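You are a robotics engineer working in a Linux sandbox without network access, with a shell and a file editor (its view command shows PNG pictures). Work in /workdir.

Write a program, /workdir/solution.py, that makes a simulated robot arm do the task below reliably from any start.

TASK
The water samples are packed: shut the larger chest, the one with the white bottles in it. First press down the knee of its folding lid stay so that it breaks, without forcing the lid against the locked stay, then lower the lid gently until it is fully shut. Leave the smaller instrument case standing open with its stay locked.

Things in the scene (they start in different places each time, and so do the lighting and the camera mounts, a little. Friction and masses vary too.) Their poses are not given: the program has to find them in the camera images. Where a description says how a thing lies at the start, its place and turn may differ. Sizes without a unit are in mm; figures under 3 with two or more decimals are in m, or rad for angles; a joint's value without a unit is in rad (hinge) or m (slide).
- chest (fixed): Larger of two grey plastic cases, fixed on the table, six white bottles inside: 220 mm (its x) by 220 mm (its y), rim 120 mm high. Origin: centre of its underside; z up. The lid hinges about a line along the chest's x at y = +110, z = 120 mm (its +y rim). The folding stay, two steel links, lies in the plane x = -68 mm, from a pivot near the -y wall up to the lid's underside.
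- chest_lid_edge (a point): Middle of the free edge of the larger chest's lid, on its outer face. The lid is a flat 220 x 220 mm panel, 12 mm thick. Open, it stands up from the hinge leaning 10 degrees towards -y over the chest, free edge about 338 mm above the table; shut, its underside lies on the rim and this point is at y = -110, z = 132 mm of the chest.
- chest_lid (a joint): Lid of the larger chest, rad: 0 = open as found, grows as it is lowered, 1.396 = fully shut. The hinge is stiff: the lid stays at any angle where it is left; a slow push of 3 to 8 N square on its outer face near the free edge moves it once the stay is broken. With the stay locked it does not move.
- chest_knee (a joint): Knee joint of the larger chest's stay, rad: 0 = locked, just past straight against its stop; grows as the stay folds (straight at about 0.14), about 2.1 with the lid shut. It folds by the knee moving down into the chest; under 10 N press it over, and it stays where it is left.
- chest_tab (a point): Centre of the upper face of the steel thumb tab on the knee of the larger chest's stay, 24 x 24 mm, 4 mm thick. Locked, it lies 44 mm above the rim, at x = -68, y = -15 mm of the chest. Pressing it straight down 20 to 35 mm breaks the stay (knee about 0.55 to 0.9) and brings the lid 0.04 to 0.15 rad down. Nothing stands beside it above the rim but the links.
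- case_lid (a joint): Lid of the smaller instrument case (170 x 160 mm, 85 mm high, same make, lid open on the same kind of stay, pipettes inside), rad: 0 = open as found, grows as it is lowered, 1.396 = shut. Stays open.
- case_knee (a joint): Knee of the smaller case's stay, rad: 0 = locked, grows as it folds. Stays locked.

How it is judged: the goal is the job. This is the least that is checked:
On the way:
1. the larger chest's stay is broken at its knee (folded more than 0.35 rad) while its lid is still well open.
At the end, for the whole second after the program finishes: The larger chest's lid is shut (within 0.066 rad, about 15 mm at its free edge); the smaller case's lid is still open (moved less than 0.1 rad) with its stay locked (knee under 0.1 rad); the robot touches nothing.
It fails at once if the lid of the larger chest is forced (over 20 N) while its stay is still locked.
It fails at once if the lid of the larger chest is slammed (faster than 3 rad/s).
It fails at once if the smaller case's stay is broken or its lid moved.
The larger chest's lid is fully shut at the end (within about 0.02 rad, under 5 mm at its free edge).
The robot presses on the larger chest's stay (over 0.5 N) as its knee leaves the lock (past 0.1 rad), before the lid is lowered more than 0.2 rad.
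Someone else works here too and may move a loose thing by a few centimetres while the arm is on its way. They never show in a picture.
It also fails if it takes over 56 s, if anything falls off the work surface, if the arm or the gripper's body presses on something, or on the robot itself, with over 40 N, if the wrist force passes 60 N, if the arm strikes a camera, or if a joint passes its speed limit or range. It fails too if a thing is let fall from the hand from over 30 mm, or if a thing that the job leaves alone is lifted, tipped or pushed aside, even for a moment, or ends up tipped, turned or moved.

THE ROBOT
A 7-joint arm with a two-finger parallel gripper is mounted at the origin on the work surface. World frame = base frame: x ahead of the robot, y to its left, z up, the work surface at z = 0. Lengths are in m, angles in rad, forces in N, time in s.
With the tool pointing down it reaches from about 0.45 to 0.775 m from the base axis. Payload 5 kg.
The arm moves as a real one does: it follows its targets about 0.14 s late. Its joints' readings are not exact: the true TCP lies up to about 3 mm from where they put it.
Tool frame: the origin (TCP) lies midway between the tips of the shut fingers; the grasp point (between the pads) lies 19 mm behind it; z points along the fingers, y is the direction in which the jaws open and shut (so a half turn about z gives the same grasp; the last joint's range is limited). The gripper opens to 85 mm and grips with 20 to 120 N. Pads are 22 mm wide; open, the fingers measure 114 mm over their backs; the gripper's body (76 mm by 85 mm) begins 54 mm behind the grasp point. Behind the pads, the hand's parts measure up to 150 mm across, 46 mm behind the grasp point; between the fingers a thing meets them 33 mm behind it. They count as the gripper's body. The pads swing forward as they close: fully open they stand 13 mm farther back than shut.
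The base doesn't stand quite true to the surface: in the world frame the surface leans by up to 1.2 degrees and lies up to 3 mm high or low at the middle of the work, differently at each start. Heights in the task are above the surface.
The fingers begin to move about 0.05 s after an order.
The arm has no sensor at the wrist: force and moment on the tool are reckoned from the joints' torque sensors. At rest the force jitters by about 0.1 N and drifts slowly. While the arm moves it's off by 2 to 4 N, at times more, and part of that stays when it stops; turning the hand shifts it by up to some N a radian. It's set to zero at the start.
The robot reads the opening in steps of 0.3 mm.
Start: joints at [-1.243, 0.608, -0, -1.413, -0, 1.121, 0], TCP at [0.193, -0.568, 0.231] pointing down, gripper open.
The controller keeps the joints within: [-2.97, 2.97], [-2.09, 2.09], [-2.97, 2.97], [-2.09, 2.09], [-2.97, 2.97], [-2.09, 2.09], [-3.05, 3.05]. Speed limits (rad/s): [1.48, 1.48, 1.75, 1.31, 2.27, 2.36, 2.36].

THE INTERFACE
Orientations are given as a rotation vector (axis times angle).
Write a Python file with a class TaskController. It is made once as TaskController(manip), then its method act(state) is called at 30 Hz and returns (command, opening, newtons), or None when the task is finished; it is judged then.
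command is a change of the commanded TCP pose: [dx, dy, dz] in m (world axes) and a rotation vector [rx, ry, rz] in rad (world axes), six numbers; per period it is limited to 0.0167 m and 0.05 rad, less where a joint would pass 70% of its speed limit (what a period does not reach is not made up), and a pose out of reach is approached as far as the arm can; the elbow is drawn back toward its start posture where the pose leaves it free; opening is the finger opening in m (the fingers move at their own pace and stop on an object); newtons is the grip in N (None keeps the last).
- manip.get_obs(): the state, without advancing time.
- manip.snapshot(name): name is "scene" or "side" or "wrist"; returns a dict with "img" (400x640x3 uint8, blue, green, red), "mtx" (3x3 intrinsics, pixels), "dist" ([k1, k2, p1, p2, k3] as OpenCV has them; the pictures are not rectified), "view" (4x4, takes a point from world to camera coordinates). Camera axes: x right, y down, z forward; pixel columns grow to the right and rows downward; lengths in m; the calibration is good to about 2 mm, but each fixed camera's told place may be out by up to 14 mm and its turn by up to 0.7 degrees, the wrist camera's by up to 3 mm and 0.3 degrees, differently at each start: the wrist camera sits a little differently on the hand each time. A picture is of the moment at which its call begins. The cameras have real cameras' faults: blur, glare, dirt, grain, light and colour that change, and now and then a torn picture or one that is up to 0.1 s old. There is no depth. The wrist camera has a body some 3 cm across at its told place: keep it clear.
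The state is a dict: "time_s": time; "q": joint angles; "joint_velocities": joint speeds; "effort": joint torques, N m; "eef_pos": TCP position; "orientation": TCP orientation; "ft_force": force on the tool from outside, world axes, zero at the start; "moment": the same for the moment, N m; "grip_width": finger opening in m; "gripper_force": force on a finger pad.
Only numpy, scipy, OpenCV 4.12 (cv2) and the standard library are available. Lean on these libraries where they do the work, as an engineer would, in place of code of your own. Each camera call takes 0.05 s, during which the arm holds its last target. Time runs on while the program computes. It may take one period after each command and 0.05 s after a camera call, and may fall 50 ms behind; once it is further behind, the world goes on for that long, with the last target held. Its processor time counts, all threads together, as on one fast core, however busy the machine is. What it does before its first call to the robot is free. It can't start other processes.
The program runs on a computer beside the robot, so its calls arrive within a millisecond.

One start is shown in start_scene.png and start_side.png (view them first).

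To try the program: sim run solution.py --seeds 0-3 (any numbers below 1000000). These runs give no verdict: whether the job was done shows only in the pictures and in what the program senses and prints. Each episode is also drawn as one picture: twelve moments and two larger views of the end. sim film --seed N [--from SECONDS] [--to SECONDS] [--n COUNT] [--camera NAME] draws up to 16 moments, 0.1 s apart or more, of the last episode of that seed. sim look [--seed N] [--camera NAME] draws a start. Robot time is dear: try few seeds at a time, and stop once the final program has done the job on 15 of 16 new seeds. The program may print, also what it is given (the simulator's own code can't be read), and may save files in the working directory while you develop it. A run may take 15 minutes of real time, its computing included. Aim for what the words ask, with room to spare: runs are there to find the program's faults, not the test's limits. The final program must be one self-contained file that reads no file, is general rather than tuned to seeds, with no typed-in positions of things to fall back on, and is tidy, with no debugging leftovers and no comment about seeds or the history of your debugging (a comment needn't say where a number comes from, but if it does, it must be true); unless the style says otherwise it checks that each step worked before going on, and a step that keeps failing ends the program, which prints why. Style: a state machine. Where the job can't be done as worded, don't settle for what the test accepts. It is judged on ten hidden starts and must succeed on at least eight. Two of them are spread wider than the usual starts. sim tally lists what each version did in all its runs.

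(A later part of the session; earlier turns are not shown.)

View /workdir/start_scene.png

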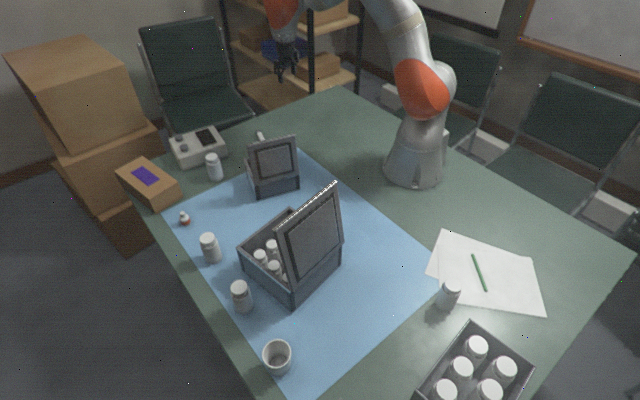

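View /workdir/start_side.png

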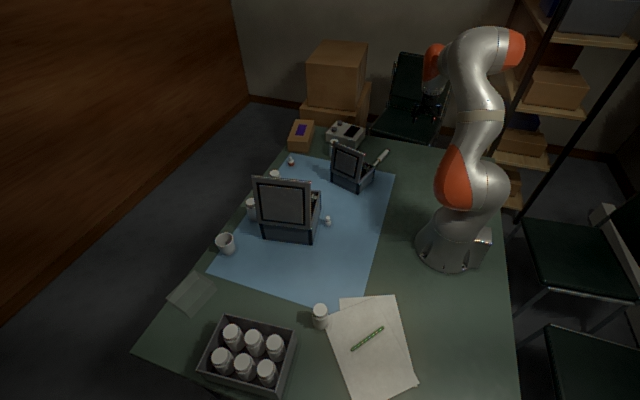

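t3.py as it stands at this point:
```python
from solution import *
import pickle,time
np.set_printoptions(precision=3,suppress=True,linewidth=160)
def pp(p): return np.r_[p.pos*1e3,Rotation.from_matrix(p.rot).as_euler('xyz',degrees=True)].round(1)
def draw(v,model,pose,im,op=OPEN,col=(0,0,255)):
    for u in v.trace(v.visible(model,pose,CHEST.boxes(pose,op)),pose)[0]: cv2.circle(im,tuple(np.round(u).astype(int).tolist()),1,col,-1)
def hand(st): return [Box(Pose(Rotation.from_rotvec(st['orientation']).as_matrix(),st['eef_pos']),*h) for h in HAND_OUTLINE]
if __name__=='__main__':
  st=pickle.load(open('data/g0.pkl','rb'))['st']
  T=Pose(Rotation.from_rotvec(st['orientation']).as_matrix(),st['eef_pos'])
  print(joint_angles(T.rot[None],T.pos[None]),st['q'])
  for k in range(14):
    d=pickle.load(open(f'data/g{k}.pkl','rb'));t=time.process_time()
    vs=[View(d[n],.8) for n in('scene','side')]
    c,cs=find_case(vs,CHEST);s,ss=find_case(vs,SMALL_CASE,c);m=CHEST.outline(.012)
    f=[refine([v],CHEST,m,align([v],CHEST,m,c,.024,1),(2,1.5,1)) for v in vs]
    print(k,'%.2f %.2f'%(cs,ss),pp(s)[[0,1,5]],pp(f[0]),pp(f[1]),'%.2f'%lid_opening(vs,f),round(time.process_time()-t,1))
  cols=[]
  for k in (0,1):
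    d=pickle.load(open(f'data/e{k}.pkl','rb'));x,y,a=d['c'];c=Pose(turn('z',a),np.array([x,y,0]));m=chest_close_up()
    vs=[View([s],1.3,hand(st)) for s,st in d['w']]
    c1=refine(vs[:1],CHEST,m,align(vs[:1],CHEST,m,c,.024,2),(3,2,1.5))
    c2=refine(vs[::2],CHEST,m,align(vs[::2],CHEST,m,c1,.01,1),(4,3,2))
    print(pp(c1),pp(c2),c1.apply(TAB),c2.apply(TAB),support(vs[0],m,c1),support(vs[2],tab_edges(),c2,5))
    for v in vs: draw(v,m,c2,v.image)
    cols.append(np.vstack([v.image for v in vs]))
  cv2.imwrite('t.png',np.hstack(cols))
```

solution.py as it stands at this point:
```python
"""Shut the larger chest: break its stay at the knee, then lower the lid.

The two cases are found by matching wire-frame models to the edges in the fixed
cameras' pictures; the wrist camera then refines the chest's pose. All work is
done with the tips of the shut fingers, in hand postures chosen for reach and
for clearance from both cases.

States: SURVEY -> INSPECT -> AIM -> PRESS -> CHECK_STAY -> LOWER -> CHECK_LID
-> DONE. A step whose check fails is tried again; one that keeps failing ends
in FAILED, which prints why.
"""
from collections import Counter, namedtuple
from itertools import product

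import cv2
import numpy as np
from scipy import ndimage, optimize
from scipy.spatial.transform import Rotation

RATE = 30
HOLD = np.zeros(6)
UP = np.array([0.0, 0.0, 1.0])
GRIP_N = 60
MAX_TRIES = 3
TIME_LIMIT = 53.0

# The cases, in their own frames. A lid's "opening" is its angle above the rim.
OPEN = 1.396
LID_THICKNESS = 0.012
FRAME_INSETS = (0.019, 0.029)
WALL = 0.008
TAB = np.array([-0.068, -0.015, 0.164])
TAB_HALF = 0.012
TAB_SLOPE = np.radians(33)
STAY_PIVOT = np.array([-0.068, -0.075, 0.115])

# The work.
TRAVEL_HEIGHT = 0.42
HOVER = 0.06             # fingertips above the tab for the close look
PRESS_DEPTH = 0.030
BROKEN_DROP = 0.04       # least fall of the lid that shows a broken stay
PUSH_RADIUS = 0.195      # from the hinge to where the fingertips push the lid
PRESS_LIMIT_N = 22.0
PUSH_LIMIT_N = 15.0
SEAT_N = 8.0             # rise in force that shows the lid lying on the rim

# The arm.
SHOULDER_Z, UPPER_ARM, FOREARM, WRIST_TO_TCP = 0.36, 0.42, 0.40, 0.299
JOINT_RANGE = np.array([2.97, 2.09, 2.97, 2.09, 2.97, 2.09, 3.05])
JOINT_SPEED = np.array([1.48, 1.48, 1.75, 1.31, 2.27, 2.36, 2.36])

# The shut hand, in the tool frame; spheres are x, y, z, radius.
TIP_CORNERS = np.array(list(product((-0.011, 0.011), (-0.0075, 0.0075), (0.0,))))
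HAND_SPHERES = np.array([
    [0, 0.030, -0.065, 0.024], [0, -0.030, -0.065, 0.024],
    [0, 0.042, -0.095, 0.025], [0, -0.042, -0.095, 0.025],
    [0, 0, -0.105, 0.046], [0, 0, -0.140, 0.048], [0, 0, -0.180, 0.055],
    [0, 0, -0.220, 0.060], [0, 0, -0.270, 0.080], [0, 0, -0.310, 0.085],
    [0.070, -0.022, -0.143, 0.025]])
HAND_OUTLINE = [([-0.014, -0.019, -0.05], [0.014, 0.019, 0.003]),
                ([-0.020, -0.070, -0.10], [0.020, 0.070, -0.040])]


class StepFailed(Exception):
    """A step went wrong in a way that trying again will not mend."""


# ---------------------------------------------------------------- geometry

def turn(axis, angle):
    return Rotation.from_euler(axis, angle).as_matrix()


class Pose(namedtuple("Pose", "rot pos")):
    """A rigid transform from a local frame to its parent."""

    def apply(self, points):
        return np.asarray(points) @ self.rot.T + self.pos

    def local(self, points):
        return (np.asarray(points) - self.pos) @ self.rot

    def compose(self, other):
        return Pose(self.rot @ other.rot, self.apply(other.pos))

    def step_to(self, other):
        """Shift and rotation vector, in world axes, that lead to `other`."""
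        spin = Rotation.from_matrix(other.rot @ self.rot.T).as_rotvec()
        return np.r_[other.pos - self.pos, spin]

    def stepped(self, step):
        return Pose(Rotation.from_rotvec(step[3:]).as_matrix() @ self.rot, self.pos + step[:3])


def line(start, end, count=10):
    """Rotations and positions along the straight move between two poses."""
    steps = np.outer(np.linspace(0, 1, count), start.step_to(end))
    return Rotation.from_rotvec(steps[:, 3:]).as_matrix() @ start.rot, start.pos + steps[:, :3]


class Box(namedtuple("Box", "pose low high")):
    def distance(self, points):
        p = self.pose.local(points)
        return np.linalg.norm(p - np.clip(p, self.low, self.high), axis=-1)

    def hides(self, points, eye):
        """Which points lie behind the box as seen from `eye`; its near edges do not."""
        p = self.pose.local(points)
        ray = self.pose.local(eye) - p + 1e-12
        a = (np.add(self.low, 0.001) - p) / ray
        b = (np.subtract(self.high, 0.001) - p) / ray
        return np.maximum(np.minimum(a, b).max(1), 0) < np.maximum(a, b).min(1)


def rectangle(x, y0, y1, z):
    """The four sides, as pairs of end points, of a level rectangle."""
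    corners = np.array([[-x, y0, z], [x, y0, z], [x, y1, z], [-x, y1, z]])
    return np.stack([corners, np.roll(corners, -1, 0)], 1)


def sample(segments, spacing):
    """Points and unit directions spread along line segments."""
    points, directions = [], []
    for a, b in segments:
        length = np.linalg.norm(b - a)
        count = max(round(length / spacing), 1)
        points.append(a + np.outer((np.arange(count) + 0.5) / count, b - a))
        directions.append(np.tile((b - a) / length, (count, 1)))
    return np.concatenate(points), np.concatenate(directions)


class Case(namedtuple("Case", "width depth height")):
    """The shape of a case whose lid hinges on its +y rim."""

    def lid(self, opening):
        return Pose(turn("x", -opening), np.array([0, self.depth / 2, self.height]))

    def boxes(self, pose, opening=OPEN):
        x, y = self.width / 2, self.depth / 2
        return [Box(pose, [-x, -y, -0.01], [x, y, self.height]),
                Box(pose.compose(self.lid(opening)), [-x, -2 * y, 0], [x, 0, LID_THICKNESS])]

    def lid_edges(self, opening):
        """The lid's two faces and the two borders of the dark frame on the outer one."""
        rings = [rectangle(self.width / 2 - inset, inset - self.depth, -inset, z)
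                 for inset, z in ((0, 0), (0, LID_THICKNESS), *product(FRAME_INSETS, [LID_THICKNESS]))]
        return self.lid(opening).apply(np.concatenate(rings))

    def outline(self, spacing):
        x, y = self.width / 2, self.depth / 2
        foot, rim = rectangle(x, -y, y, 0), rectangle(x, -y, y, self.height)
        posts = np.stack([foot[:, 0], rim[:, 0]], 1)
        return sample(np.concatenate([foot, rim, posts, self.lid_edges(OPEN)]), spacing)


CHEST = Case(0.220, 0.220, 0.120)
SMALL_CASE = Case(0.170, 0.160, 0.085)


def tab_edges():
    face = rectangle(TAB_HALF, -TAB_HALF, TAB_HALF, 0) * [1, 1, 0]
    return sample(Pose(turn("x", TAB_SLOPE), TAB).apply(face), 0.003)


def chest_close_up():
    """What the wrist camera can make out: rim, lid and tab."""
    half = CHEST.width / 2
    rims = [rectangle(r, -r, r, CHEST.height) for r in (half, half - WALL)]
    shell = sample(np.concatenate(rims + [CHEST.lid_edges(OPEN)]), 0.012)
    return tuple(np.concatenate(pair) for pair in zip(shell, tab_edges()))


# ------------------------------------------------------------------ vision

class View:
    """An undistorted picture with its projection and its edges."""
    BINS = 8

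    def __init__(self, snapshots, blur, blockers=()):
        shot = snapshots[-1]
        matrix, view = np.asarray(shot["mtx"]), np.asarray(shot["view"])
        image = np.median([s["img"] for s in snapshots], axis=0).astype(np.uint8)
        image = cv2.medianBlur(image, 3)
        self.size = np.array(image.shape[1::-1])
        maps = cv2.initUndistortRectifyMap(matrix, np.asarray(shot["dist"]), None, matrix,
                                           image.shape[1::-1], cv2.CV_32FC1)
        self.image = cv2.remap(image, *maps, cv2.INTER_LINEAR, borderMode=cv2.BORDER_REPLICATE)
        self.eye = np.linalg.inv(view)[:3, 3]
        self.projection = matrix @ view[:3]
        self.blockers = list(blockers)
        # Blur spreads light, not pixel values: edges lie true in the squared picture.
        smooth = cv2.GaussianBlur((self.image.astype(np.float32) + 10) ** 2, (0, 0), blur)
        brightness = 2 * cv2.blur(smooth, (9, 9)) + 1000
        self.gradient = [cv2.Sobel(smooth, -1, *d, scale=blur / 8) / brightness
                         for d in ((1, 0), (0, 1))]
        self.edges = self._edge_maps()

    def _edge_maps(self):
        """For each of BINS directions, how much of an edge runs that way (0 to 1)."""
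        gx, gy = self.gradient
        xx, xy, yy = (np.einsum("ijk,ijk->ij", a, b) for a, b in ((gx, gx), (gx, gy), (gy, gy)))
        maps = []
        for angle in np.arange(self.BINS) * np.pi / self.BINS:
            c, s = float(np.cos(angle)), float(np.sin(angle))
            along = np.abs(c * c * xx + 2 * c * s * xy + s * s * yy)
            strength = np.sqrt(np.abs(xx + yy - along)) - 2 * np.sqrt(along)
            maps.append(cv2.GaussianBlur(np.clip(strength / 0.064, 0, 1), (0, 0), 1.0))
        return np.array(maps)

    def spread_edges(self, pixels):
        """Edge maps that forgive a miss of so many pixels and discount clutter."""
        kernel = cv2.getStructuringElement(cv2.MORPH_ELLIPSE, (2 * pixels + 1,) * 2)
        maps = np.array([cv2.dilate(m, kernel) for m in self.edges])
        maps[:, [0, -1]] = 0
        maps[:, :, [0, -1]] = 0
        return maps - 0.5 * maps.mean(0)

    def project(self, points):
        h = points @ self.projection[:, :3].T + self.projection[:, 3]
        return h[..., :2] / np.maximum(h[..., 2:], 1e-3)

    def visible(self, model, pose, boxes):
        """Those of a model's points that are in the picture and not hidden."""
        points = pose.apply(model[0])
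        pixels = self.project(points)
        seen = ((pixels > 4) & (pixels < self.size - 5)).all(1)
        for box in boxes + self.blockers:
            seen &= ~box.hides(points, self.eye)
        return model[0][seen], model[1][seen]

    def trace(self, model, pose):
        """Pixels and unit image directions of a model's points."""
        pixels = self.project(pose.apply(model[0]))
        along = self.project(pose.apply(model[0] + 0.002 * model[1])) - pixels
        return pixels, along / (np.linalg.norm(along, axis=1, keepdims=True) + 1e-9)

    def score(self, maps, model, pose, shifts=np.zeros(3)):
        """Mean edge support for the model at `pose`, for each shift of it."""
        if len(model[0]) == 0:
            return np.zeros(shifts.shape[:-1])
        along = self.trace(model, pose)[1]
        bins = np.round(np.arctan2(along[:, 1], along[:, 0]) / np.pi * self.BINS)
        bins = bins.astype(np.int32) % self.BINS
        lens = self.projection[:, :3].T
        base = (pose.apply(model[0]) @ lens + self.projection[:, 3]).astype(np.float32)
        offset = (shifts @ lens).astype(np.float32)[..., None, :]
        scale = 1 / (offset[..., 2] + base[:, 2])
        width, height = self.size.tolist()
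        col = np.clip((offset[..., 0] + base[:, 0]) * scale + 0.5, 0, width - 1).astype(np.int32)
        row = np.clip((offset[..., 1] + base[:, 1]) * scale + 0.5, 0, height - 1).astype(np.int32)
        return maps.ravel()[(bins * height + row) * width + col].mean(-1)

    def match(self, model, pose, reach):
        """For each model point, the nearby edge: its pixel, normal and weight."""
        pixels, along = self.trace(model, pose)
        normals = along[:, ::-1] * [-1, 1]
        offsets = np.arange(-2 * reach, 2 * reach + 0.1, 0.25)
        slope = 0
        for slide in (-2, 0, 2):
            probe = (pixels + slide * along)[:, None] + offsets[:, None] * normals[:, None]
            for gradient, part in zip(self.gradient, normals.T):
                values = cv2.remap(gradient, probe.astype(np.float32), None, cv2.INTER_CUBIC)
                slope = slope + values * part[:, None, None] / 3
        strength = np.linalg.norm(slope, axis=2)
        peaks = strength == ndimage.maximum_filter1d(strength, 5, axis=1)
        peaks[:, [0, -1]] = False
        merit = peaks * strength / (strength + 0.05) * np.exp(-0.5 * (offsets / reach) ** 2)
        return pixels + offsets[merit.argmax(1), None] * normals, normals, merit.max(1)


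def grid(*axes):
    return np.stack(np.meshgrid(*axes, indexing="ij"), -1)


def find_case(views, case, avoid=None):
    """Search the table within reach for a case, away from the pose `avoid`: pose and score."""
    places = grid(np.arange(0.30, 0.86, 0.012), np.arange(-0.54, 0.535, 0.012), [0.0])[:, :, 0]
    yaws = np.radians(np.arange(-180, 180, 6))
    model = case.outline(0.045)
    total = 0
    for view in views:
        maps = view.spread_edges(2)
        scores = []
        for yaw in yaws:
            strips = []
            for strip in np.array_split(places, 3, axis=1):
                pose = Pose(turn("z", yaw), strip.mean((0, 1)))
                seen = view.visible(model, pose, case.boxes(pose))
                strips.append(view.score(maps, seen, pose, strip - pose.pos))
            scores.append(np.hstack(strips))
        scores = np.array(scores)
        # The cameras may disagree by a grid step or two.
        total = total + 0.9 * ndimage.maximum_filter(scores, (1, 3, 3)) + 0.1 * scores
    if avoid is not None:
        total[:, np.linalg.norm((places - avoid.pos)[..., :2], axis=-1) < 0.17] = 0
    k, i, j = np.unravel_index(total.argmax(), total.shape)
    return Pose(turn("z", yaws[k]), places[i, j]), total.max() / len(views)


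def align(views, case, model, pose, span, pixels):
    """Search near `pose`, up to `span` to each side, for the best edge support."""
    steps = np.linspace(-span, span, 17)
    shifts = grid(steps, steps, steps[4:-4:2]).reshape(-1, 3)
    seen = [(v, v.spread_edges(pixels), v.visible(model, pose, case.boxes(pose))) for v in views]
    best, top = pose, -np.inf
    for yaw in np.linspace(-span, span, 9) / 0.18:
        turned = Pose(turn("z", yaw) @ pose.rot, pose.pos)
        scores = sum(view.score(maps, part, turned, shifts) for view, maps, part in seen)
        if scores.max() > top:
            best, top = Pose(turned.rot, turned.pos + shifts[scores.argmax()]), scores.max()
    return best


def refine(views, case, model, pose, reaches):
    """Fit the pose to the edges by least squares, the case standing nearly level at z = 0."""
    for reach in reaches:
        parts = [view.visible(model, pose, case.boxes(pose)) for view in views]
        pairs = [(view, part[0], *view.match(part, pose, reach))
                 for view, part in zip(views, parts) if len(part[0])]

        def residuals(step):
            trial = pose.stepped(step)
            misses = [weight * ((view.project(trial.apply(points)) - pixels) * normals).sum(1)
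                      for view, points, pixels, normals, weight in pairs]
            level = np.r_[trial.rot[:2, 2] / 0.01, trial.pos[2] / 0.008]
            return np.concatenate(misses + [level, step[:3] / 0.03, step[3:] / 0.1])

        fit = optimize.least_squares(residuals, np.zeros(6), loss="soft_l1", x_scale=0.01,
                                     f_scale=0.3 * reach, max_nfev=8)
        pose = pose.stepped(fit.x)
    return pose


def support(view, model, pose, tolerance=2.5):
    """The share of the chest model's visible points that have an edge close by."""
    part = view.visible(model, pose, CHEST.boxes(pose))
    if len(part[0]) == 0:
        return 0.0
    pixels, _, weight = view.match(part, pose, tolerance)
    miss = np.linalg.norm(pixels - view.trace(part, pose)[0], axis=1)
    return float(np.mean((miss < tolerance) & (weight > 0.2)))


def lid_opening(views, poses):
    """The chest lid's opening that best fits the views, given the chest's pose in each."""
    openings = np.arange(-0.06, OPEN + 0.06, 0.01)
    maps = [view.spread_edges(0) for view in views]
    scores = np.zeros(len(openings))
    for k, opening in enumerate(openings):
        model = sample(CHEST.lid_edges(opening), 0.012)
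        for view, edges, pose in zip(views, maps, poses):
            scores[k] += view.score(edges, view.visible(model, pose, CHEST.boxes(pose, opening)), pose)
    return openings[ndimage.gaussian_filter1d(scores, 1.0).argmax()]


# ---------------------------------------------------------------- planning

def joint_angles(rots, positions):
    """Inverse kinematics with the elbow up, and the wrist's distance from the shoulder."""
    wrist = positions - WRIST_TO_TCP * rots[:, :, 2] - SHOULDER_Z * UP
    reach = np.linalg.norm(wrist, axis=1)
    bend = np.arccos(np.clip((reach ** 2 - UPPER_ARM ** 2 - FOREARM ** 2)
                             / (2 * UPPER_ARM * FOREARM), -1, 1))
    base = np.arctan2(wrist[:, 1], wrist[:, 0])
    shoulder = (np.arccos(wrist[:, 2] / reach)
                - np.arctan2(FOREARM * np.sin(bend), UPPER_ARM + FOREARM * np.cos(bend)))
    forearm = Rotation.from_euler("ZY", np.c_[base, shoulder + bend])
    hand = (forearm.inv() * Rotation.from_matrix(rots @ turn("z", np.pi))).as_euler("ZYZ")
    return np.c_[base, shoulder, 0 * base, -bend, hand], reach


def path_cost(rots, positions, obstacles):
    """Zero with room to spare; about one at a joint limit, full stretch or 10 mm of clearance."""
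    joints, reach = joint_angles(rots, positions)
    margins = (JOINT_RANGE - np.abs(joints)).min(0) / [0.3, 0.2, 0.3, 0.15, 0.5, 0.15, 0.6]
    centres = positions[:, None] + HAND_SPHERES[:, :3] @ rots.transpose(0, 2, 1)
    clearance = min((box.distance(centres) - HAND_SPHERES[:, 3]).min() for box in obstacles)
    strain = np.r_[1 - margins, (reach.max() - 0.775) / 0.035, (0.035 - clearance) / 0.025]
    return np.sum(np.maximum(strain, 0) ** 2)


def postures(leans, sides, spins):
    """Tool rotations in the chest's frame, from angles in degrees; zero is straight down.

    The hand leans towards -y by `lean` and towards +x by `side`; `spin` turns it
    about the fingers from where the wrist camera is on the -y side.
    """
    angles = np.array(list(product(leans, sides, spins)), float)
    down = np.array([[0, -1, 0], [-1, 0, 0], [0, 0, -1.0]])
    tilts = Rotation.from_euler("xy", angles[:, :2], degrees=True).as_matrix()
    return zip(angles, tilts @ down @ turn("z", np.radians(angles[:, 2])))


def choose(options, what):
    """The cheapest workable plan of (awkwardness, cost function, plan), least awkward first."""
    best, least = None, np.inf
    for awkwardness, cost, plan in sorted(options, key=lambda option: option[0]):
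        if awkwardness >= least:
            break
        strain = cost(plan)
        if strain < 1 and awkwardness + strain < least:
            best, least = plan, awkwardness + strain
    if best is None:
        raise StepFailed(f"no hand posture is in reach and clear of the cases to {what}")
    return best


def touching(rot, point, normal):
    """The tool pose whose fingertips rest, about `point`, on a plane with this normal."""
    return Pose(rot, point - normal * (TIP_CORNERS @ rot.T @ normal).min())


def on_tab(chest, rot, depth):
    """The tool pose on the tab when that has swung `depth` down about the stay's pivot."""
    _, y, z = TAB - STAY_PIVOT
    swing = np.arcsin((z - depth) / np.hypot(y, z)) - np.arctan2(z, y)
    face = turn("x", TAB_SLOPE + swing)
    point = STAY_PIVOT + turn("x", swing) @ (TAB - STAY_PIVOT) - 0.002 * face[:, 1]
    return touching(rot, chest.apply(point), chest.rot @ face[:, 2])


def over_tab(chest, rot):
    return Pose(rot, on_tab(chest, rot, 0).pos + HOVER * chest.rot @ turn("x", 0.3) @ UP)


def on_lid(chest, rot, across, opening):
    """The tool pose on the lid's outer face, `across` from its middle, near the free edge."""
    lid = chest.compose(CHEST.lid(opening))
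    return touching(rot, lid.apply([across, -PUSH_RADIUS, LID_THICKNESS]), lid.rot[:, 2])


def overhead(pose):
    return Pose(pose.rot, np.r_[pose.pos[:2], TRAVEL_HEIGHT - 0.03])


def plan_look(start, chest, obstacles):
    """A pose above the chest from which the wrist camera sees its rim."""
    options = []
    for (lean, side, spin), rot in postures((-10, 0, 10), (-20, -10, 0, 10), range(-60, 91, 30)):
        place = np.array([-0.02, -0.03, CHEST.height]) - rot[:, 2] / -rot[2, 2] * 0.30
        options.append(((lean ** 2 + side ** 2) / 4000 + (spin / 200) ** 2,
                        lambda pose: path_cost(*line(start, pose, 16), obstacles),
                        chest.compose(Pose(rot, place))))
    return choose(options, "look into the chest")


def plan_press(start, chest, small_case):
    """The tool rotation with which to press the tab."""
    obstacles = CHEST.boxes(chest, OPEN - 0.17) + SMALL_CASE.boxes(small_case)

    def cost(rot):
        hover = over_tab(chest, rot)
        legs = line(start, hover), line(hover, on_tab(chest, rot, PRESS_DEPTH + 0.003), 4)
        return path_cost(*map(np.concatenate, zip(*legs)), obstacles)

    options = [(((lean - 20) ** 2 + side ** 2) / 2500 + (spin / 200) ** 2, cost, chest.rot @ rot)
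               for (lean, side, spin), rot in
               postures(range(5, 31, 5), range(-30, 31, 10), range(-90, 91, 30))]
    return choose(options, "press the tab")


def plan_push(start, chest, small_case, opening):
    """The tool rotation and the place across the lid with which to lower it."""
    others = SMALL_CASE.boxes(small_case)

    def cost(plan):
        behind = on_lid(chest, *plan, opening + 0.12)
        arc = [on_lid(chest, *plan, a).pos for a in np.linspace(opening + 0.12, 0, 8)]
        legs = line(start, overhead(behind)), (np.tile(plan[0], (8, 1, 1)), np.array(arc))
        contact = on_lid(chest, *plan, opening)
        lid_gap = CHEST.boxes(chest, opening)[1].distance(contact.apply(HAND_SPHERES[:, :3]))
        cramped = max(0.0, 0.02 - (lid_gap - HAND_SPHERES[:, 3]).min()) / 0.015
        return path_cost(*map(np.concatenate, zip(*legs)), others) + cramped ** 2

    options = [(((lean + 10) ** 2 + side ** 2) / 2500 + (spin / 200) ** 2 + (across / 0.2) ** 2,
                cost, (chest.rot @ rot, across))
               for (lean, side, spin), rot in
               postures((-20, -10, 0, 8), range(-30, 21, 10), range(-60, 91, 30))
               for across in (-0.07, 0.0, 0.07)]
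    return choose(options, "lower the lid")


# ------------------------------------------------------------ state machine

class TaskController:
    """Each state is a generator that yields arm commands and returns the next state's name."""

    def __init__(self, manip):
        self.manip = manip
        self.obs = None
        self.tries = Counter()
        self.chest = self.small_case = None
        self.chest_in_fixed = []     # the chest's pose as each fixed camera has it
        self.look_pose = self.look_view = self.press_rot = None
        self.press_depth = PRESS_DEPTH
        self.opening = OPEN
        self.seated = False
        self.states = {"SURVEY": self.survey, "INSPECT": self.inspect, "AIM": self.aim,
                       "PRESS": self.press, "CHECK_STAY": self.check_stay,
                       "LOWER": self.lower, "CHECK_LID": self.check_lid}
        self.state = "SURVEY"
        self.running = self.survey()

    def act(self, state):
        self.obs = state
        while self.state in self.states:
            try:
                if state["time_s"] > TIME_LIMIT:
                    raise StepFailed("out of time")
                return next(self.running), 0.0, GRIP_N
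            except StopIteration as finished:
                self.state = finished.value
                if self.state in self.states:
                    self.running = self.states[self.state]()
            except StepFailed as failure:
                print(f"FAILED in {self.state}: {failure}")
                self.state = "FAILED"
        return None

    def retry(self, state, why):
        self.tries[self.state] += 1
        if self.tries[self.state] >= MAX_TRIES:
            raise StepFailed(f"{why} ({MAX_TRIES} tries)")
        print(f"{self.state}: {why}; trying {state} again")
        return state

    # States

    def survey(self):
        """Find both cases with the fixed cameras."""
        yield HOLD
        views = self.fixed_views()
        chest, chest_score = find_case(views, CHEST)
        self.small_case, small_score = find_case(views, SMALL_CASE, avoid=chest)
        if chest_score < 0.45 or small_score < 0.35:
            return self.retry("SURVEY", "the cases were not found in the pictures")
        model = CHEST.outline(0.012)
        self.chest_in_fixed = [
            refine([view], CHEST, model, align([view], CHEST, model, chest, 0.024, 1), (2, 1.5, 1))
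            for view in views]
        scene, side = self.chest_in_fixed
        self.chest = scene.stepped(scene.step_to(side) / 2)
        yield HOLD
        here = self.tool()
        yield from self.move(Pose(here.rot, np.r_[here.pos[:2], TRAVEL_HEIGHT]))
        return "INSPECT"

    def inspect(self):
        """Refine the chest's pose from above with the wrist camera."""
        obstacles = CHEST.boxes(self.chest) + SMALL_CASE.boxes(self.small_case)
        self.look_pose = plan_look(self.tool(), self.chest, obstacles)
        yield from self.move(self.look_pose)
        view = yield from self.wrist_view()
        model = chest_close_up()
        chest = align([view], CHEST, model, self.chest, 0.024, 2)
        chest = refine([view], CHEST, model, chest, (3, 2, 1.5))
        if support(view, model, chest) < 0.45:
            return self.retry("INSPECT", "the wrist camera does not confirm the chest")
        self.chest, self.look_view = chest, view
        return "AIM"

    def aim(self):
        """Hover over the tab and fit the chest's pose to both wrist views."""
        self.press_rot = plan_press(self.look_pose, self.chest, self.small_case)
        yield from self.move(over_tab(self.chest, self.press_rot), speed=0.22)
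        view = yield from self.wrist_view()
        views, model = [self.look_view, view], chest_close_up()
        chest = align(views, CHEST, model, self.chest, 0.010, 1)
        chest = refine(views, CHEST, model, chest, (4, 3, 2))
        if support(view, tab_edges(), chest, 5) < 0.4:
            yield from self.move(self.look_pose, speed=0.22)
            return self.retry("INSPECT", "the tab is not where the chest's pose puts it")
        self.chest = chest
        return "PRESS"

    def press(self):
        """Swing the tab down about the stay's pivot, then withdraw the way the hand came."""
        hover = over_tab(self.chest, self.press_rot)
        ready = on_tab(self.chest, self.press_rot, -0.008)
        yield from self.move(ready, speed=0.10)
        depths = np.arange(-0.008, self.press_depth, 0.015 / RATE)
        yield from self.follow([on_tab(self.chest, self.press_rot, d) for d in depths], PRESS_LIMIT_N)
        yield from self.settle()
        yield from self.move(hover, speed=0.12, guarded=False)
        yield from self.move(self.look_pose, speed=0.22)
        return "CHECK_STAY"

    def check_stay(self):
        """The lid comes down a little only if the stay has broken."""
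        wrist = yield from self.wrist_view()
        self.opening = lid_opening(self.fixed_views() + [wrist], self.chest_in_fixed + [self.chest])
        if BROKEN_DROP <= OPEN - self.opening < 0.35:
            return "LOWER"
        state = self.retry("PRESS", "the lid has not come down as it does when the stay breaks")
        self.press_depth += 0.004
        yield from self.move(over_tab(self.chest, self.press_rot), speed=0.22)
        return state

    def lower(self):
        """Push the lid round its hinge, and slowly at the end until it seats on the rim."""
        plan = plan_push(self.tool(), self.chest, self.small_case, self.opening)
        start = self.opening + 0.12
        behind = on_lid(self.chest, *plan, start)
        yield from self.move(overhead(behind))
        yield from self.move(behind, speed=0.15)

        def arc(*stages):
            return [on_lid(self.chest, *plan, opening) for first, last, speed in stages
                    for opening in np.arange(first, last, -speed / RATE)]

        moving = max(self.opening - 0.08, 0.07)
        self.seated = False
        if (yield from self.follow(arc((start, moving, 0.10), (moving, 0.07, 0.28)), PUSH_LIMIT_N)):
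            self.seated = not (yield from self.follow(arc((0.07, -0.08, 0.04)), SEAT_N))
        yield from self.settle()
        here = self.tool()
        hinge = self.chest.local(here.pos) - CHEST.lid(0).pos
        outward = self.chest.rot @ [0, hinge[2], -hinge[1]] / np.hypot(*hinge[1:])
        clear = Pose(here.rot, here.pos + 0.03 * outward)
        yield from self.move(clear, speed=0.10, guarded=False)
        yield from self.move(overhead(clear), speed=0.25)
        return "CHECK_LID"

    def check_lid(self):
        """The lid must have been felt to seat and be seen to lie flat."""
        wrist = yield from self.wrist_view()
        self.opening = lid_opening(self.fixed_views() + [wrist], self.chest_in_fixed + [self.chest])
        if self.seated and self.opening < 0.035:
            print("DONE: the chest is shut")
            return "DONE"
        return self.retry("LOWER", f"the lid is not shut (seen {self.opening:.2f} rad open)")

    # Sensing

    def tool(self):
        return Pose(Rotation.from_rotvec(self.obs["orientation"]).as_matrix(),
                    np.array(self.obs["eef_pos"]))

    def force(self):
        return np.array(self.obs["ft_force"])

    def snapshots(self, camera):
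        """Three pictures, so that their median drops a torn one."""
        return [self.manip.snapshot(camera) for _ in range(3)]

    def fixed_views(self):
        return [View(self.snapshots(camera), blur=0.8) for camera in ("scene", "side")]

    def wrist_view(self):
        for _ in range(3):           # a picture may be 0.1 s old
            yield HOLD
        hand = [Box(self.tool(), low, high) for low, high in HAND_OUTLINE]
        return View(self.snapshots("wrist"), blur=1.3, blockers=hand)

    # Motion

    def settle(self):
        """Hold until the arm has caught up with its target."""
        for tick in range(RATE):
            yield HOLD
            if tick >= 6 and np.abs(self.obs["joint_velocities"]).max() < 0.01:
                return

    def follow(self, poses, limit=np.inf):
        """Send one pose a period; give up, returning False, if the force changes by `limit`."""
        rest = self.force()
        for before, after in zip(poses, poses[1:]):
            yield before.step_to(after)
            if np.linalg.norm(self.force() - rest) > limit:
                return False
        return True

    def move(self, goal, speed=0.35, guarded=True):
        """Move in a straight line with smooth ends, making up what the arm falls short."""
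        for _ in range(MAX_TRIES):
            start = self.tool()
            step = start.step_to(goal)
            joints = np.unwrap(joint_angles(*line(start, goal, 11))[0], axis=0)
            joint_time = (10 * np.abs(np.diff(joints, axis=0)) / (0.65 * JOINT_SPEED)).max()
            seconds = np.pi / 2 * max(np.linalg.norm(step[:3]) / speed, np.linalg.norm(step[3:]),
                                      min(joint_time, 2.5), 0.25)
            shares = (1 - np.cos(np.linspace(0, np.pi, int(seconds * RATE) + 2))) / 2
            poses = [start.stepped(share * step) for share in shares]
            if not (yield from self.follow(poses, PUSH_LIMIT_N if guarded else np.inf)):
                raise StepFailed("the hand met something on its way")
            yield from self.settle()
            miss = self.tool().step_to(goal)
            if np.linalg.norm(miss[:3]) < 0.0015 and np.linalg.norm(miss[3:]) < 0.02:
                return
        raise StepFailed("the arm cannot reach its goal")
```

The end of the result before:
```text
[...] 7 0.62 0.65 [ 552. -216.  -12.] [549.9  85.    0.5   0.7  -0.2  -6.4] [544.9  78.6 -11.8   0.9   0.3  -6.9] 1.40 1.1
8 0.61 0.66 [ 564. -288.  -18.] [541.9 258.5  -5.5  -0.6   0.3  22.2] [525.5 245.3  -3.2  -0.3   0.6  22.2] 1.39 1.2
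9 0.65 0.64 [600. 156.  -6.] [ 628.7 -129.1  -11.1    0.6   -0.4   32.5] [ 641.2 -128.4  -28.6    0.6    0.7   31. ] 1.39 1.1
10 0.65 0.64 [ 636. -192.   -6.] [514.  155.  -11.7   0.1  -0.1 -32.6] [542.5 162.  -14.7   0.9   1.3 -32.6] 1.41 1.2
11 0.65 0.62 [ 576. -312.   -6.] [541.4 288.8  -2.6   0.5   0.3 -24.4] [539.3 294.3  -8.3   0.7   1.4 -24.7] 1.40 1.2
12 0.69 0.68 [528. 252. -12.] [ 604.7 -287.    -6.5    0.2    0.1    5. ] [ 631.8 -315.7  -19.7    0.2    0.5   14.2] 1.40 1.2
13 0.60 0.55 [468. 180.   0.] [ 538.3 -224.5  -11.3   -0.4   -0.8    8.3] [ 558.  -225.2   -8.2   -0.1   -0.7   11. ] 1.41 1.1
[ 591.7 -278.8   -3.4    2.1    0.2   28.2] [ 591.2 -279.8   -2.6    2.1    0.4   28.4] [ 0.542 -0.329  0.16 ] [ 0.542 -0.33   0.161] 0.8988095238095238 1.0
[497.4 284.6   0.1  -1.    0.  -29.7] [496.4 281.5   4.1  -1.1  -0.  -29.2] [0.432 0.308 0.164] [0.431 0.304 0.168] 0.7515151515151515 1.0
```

```bash
cd /workdir; python3 - <<'E'
s=open('solution.py').read()
s=s.replace('''def align(views, case, model, pose, span, pixels):
    """Search near `pose`, up to `span` to each side, for the best edge support."""
''','''def align(views, model, pose, span, yaws, pixels):
    """Search near the chest's `pose`, `span` to each side and over `yaws` (degrees)."""
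''')
s=s.replace("v.visible(model, pose, case.boxes(pose))) for v in views]","v.visible(model, pose, CHEST.boxes(pose))) for v in views]")
s=s.replace("for yaw in np.linspace(-span, span, 9) / 0.18:","for yaw in np.radians(yaws):")
s=s.replace("def refine(views, case, model, pose, reaches):","def refine(views, model, pose, reaches):")
s=s.replace("Fit the pose to the edges by least squares, the case standing nearly level at z = 0.","Fit the chest's pose to the edges by least squares; it stands nearly level at z = 0.")
s=s.replace("[view.visible(model, pose, case.boxes(pose)) for view in views]","[view.visible(model, pose, CHEST.boxes(pose)) for view in views]")
a=s.index("        model = CHEST.outline(0.012)\n"); b=s.index("        yield HOLD\n        here = self.tool()")
s=s[:a]+"        self.chest, self.first_views = chest, views\n"+s[b:]
s=s.replace("align([view], CHEST, model, self.chest, 0.024, 2)","align([view], model, self.chest, 0.032, range(-10, 11, 2), 2)")
s=s.replace("refine([view], CHEST, model","refine([view], model").replace("refine(views, CHEST, model","refine(views, model")
s=s.replace("align(views, CHEST, model, self.chest, 0.010, 1)","align(views, model, self.chest, 0.008, (-1, 0, 1), 1)")
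s=s.replace('''        self.chest = chest
        return "PRESS"
''','''        self.chest = chest
        self.chest_in_fixed = [as_seen_by(fixed, chest) for fixed in self.first_views]
        yield HOLD
        return "PRESS"
''')
s=s.replace('''def support(''','''def as_seen_by(view, chest):
    """The open chest's pose shifted to make up for a fixed camera's calibration error."""
    model = CHEST.outline(0.012)
    return align([view], model, align([view], model, chest, 0.036, [0], 1), 0.006, [0], 0)


def support(''')
s=s.replace("        self.chest_in_fixed = []  ","        self.first_views = []\n        self.chest_in_fixed = []  ")
open('solution.py','w').write(s)
E
cat > devtail.py <<'E'

import pickle,os,time as _t
np.set_printoptions(precision=3,suppress=True,linewidth=160)
_Base=TaskController
def _pp(p): return np.r_[p.pos*1e3,Rotation.from_matrix(p.rot).as_euler('xyz',degrees=True)].round(1)
def _wrap(name,fmt):
    f=globals()[name]
    def g(*a,**k):
        r=f(*a,**k); print('   ',name,fmt(r)); return r
    globals()[name]=g
_wrap('support',lambda r:round(r,2)); _wrap('lid_opening',lambda r:round(r,2)); _wrap('find_case',lambda r:(_pp(r[0]),round(r[1],2))); _wrap('refine',_pp)
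class TaskController(_Base):
    def __init__(s,m):
        super().__init__(m); s.log=[]; s.shots=[]; s.last=None
    def snapshots(s,c):
        r=super().snapshots(c); s.shots.append((s.state,c,r,s.obs)); return r
    def follow(s,poses,limit=np.inf):
        r=yield from super().follow(poses,limit)
        if not r: print('    force stop at %.1f'%s.obs['time_s'],s.chest.local(s.obs['eef_pos'])*1e3)
        return r
    def act(s,st):
        r=super().act(st); s.log.append((s.state,st,None if r is None else r[0]))
        if s.state!=s.last: print('%.1f'%st['time_s'],s.state); s.last=s.state
        if r is None:
            n='/workdir/data/r_%d_%d.pkl'%tuple(np.round(s.chest.pos[:2]*1e3)) if s.chest else '/workdir/data/r_none.pkl'
            pickle.dump(dict(log=s.log,shots=s.shots,chest=tuple(s.chest),small=tuple(s.small_case),fixed=[tuple(p) for p in s.chest_in_fixed]),open(n,'wb')); print(n)
        return r
E
cat > t6.py <<'E'
from t3 import *
import solution,warnings
st=pickle.load(open('data/g0.pkl','rb'))['st']
T=Pose(Rotation.from_rotvec(st['orientation']).as_matrix(),np.r_[st['eef_pos'][:2],TRAVEL_HEIGHT])
rng=np.random.default_rng(0);bad=0;n=0;tm=0
while n<150:
    c=Pose(turn('z',rng.uniform(-.85,.85)),np.array([rng.uniform(.44,.68),rng.uniform(-.35,.35),0]))
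    s=Pose(turn('z',rng.uniform(-.6,.6)),np.array([rng.uniform(.44,.68),rng.uniform(-.35,.35),0]))
    if CHEST.boxes(c)[0].distance(s.apply(SMALL_CASE.outline(.01)[0])*[1,1,0]).min()<.025: continue
    n+=1;t=time.process_time()
    try:
        l=plan_look(T,c,CHEST.boxes(c)+SMALL_CASE.boxes(s));r=plan_press(l,c,s);p=plan_push(l,c,s,OPEN-.11)
    except StepFailed as e: bad+=1;print(pp(c)[[0,1,5]],pp(s)[[0,1,5]],e)
    tm=max(tm,time.process_time()-t)
print(bad,n,tm)
E
python3 t6.py; cat solution.py devtail.py > dev.py; sim run dev.py --seeds 0-1
```

```text
0 150 0.2509923139999999
seed 0: ran (35.14 s, 1.81 s of it while the program computed)
  peaks (forces smoothed over 0.04 s; joint_speed as a share of its limit): {'wrist_N': 28.99, 'joint_speed': 0.51}
  printed:
    0.0 SURVEY
        find_case (array([492., 288.,   0.,   0.,   0., -30.]), np.float32(0.65))
        find_case (array([468., -96.,   0.,   0.,   0.,  30.]), np.float32(0.68))
    2.3 INSPECT
        refine [499.1 288.2  -0.8   0.7  -0.4 -29.6]
        support 0.8
    7.4 AIM
        refine [499.6 288.3   3.3   1.1  -0.1 -28.8]
        support 1.0
    9.8 PRESS
    17.4 CHECK_STAY
        lid_opening 1.27
    17.5 LOWER
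        force stop at 30.3 [ -0.102 -84.715 135.276]
    32.9 CHECK_LID
        lid_opening -0.01
    DONE: the chest is shut
    33.0 DONE
    /workdir/data/r_500_288.pkl
seed 1: ran (33.33 s, 2.07 s of it while the program computed)
  peaks (forces smoothed over 0.04 s; joint_speed as a share of its limit): {'wrist_N': 25.47, 'joint_speed': 0.45}
  printed:
    0.0 SURVEY
        find_case (array([ 600., -288.,    0.,    0.,    0.,   30.]), np.float32(0.66))
        find_case (array([480., 144.,   0.,   0.,   0.,   6.]), np.float32(0.63))
    2.8 INSPECT
        refine [ 595.6 -288.    -5.2   -0.8    0.1   27.7]
        support 0.95
    6.2 AIM
        refine [ 595.1 -286.9   -3.    -0.2    0.3   27.7]
        support 1.0
    8.7 PRESS
    15.8 CHECK_STAY
        lid_opening 1.28
    15.9 LOWER
        force stop at 28.6 [ -0.029 -85.042 133.113]
    31.3 CHECK_LID
        lid_opening -0.02
    DONE: the chest is shut
    31.4 DONE
    /workdir/data/r_595_-287.pkl
seed 0 drawn, picture: /workdir/pics/film_18_0.png
seed 1 drawn, picture: /workdir/pics/film_18_1.png
2 run
```

View /workdir/pics/film_18_1.png

```bash
cd /workdir; cat > plot.py <<'E'
from t3 import *
import sys
rows=[]
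for f in sys.argv[1:]:
    d=pickle.load(open(f,'rb'));c=Pose(*d['chest'])
    t=np.array([l[1]['time_s'] for l in d['log']]);F=np.array([l[1]['ft_force'] for l in d['log']])@c.rot;P=c.local([l[1]['eef_pos'] for l in d['log']])
    im=np.full((330,1600,3),255,np.uint8)
    for v in range(-10,31,5): cv2.line(im,(0,240-v*8),(1600,240-v*8),(210,)*3);cv2.putText(im,str(v),(0,240-v*8),0,.4,(0,0,0))
    for s in range(0,40,2): cv2.putText(im,str(s),(s*42,325),0,.4,(0,0,0))
    for y,col in((F[:,0],(0,0,255)),(F[:,1],(0,160,0)),(F[:,2],(255,0,0)),((P[:,2]-.12)*100,(0,0,0))):
        cv2.polylines(im,[np.c_[t*42,240-y*8].astype(np.int32)],False,col)
    rows.append(im)
cv2.imwrite('t.png',np.vstack(rows))
E
python3 plot.py data/r_*; python3 - <<'E'
from t3 import *
d=pickle.load(open('data/r_500_288.pkl','rb'));c=Pose(*d['chest'])
for s,o,u in d['log']:
    if 29.9<o['time_s']<31.3: print('%.2f'%o['time_s'],c.local(o['eef_pos'])*1e3,o['ft_force']@c.rot,u[2]*1e3)
E
```

View /workdir/t.png

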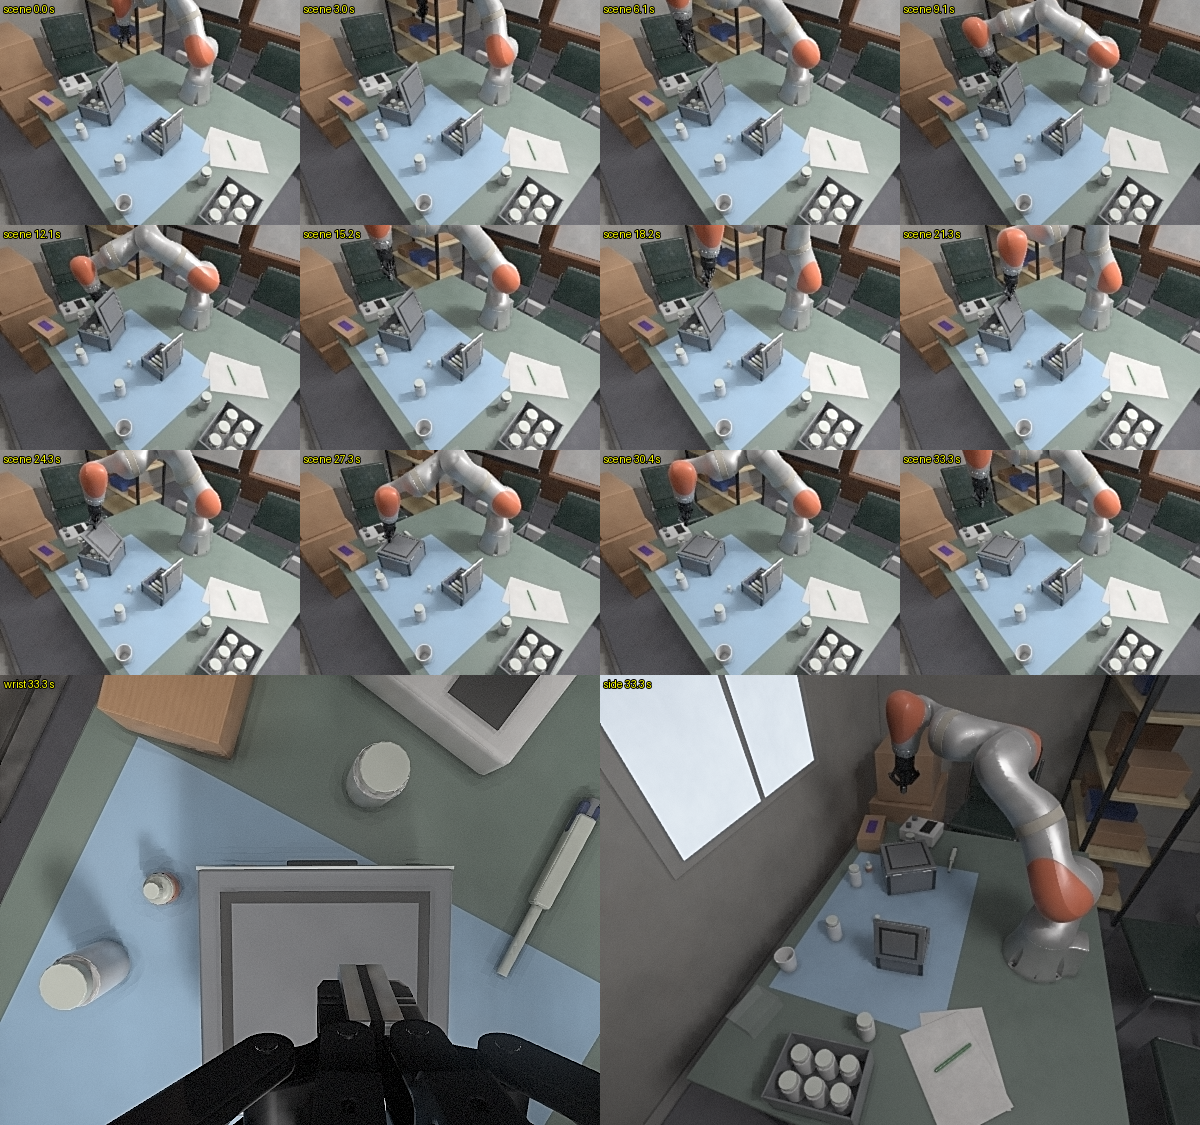

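```text
29.93 [ -0.109 -84.557 137.828] [-2.099  1.069  0.034] -0.24281416737684247
29.96 [ -0.103 -84.582 137.585] [-2.277  1.252  0.456] -0.2428388025726147
29.99 [ -0.105 -84.602 137.345] [-2.043  1.401  0.417] -0.2428630987948155
30.02 [ -0.108 -84.624 137.096] [-1.567  1.293  0.552] -0.2428870559528784
30.06 [ -0.104 -84.646 136.86 ] [-1.249  0.791  0.478] -0.24291067395601496
30.09 [ -0.103 -84.666 136.618] [-1.145  0.691  0.528] -0.2429339527134644
30.12 [ -0.103 -84.681 136.373] [-1.606  1.128  0.767] -0.24295689213446603
30.16 [ -0.105 -84.706 136.132] [-1.144  1.374  0.892] -0.24297949212809256
30.19 [ -0.103 -84.722 135.889] [-1.314  1.323  0.854] -0.24300175260338897
30.23 [ -0.107 -84.745 135.646] [-1.947  1.681  1.663] -0.243023673469428
30.26 [ -0.119 -84.739 135.435] [-2.643  1.786  6.368] -0.2430452546351991
30.29 [ -0.102 -84.715 135.276] [-2.754  1.118 11.154] 0.0
30.32 [ -0.092 -84.706 135.132] [-3.008  0.381 15.963] 0.0
30.36 [ -0.072 -84.694 135.023] [-3.44   0.035 20.404] 0.0
30.39 [ -0.056 -84.687 134.957] [-3.86  -0.181 23.414] 0.0
30.43 [ -0.054 -84.677 134.921] [-3.997 -0.329 25.329] 0.0
30.46 [ -0.041 -84.679 134.899] [-4.12  -0.634 26.544] 0.0
30.49 [ -0.038 -84.674 134.889] [-4.204 -0.532 27.164] 0.0
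30.52 [ -0.038 -84.67  134.883] [-4.24  -0.861 27.338] 0.3272495284991628
30.56 [ -0.037 -84.674 134.874] [-4.424 -1.003 27.529] 0.9674462107846504
30.59 [ -0.05  -84.682 134.894] [-4.317 -0.575 26.772] 1.56536085133685
30.62 [ -0.061 -84.699 134.993] [-4.035 -0.851 21.743] 2.094861711250895
30.66 [ -0.088 -84.697 135.261] [-2.877 -0.026 11.379] 2.5328070621215004
30.69 [ -0.135 -84.697 135.802] [-0.822  0.819 -0.25 ] 2.860056590620691
30.73 [ -0.108 -84.672 136.786] [ 0.113  1.357 -1.98 ] 3.0623079220355454
30.76 [ -0.098 -84.59  138.317] [-0.19   0.222 -0.583] 3.1307217026737
30.79 [ -0.076 -84.461 140.316] [ 0.779  0.8   -1.151] 3.0623079220355454
30.82 [ -0.051 -84.283 142.696] [0.598 0.519 0.295] 2.860056590620663
30.86 [ -0.031 -84.069 145.339] [ 0.874  0.083 -1.275] 2.5328070621215004
30.89 [ -0.017 -83.831 148.137] [ 0.007 -1.487  0.334] 2.094861711250923
30.93 [  0.002 -83.592 150.974] [-0.339 -0.613 -0.419] 1.56536085133685
30.96 [  0.017 -83.365 153.722] [-0.511 -0.856 -1.498] 0.9674462107846504
30.99 [  0.033 -83.144 156.272] [ 1.072 -0.527 -0.988] 0.3272495284991628
31.02 [  0.048 -82.956 158.504] [ 1.739 -0.172 -1.071] 0.0
31.06 [  0.057 -82.801 160.331] [ 1.002 -0.381 -1.125] 0.0
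31.09 [  0.063 -82.685 161.68 ] [-0.128 -0.21  -0.603] 0.0
31.12 [  0.068 -82.621 162.598] [ 0.619  0.225 -0.528] 0.0
31.16 [  0.052 -82.589 163.175] [ 0.715  0.468 -0.555] 0.0
31.19 [  0.041 -82.584 163.531] [ 1.181  0.547 -1.299] 0.0
31.23 [  0.031 -82.583 163.745] [ 1.449  0.346 -1.631] 0.0
31.26 [  0.025 -82.596 163.874] [ 1.483  0.524 -1.919] 0.29940458566105055
31.29 [  0.023 -82.598 163.961] [ 1.565  0.501 -2.167] 0.8966163039744179
```

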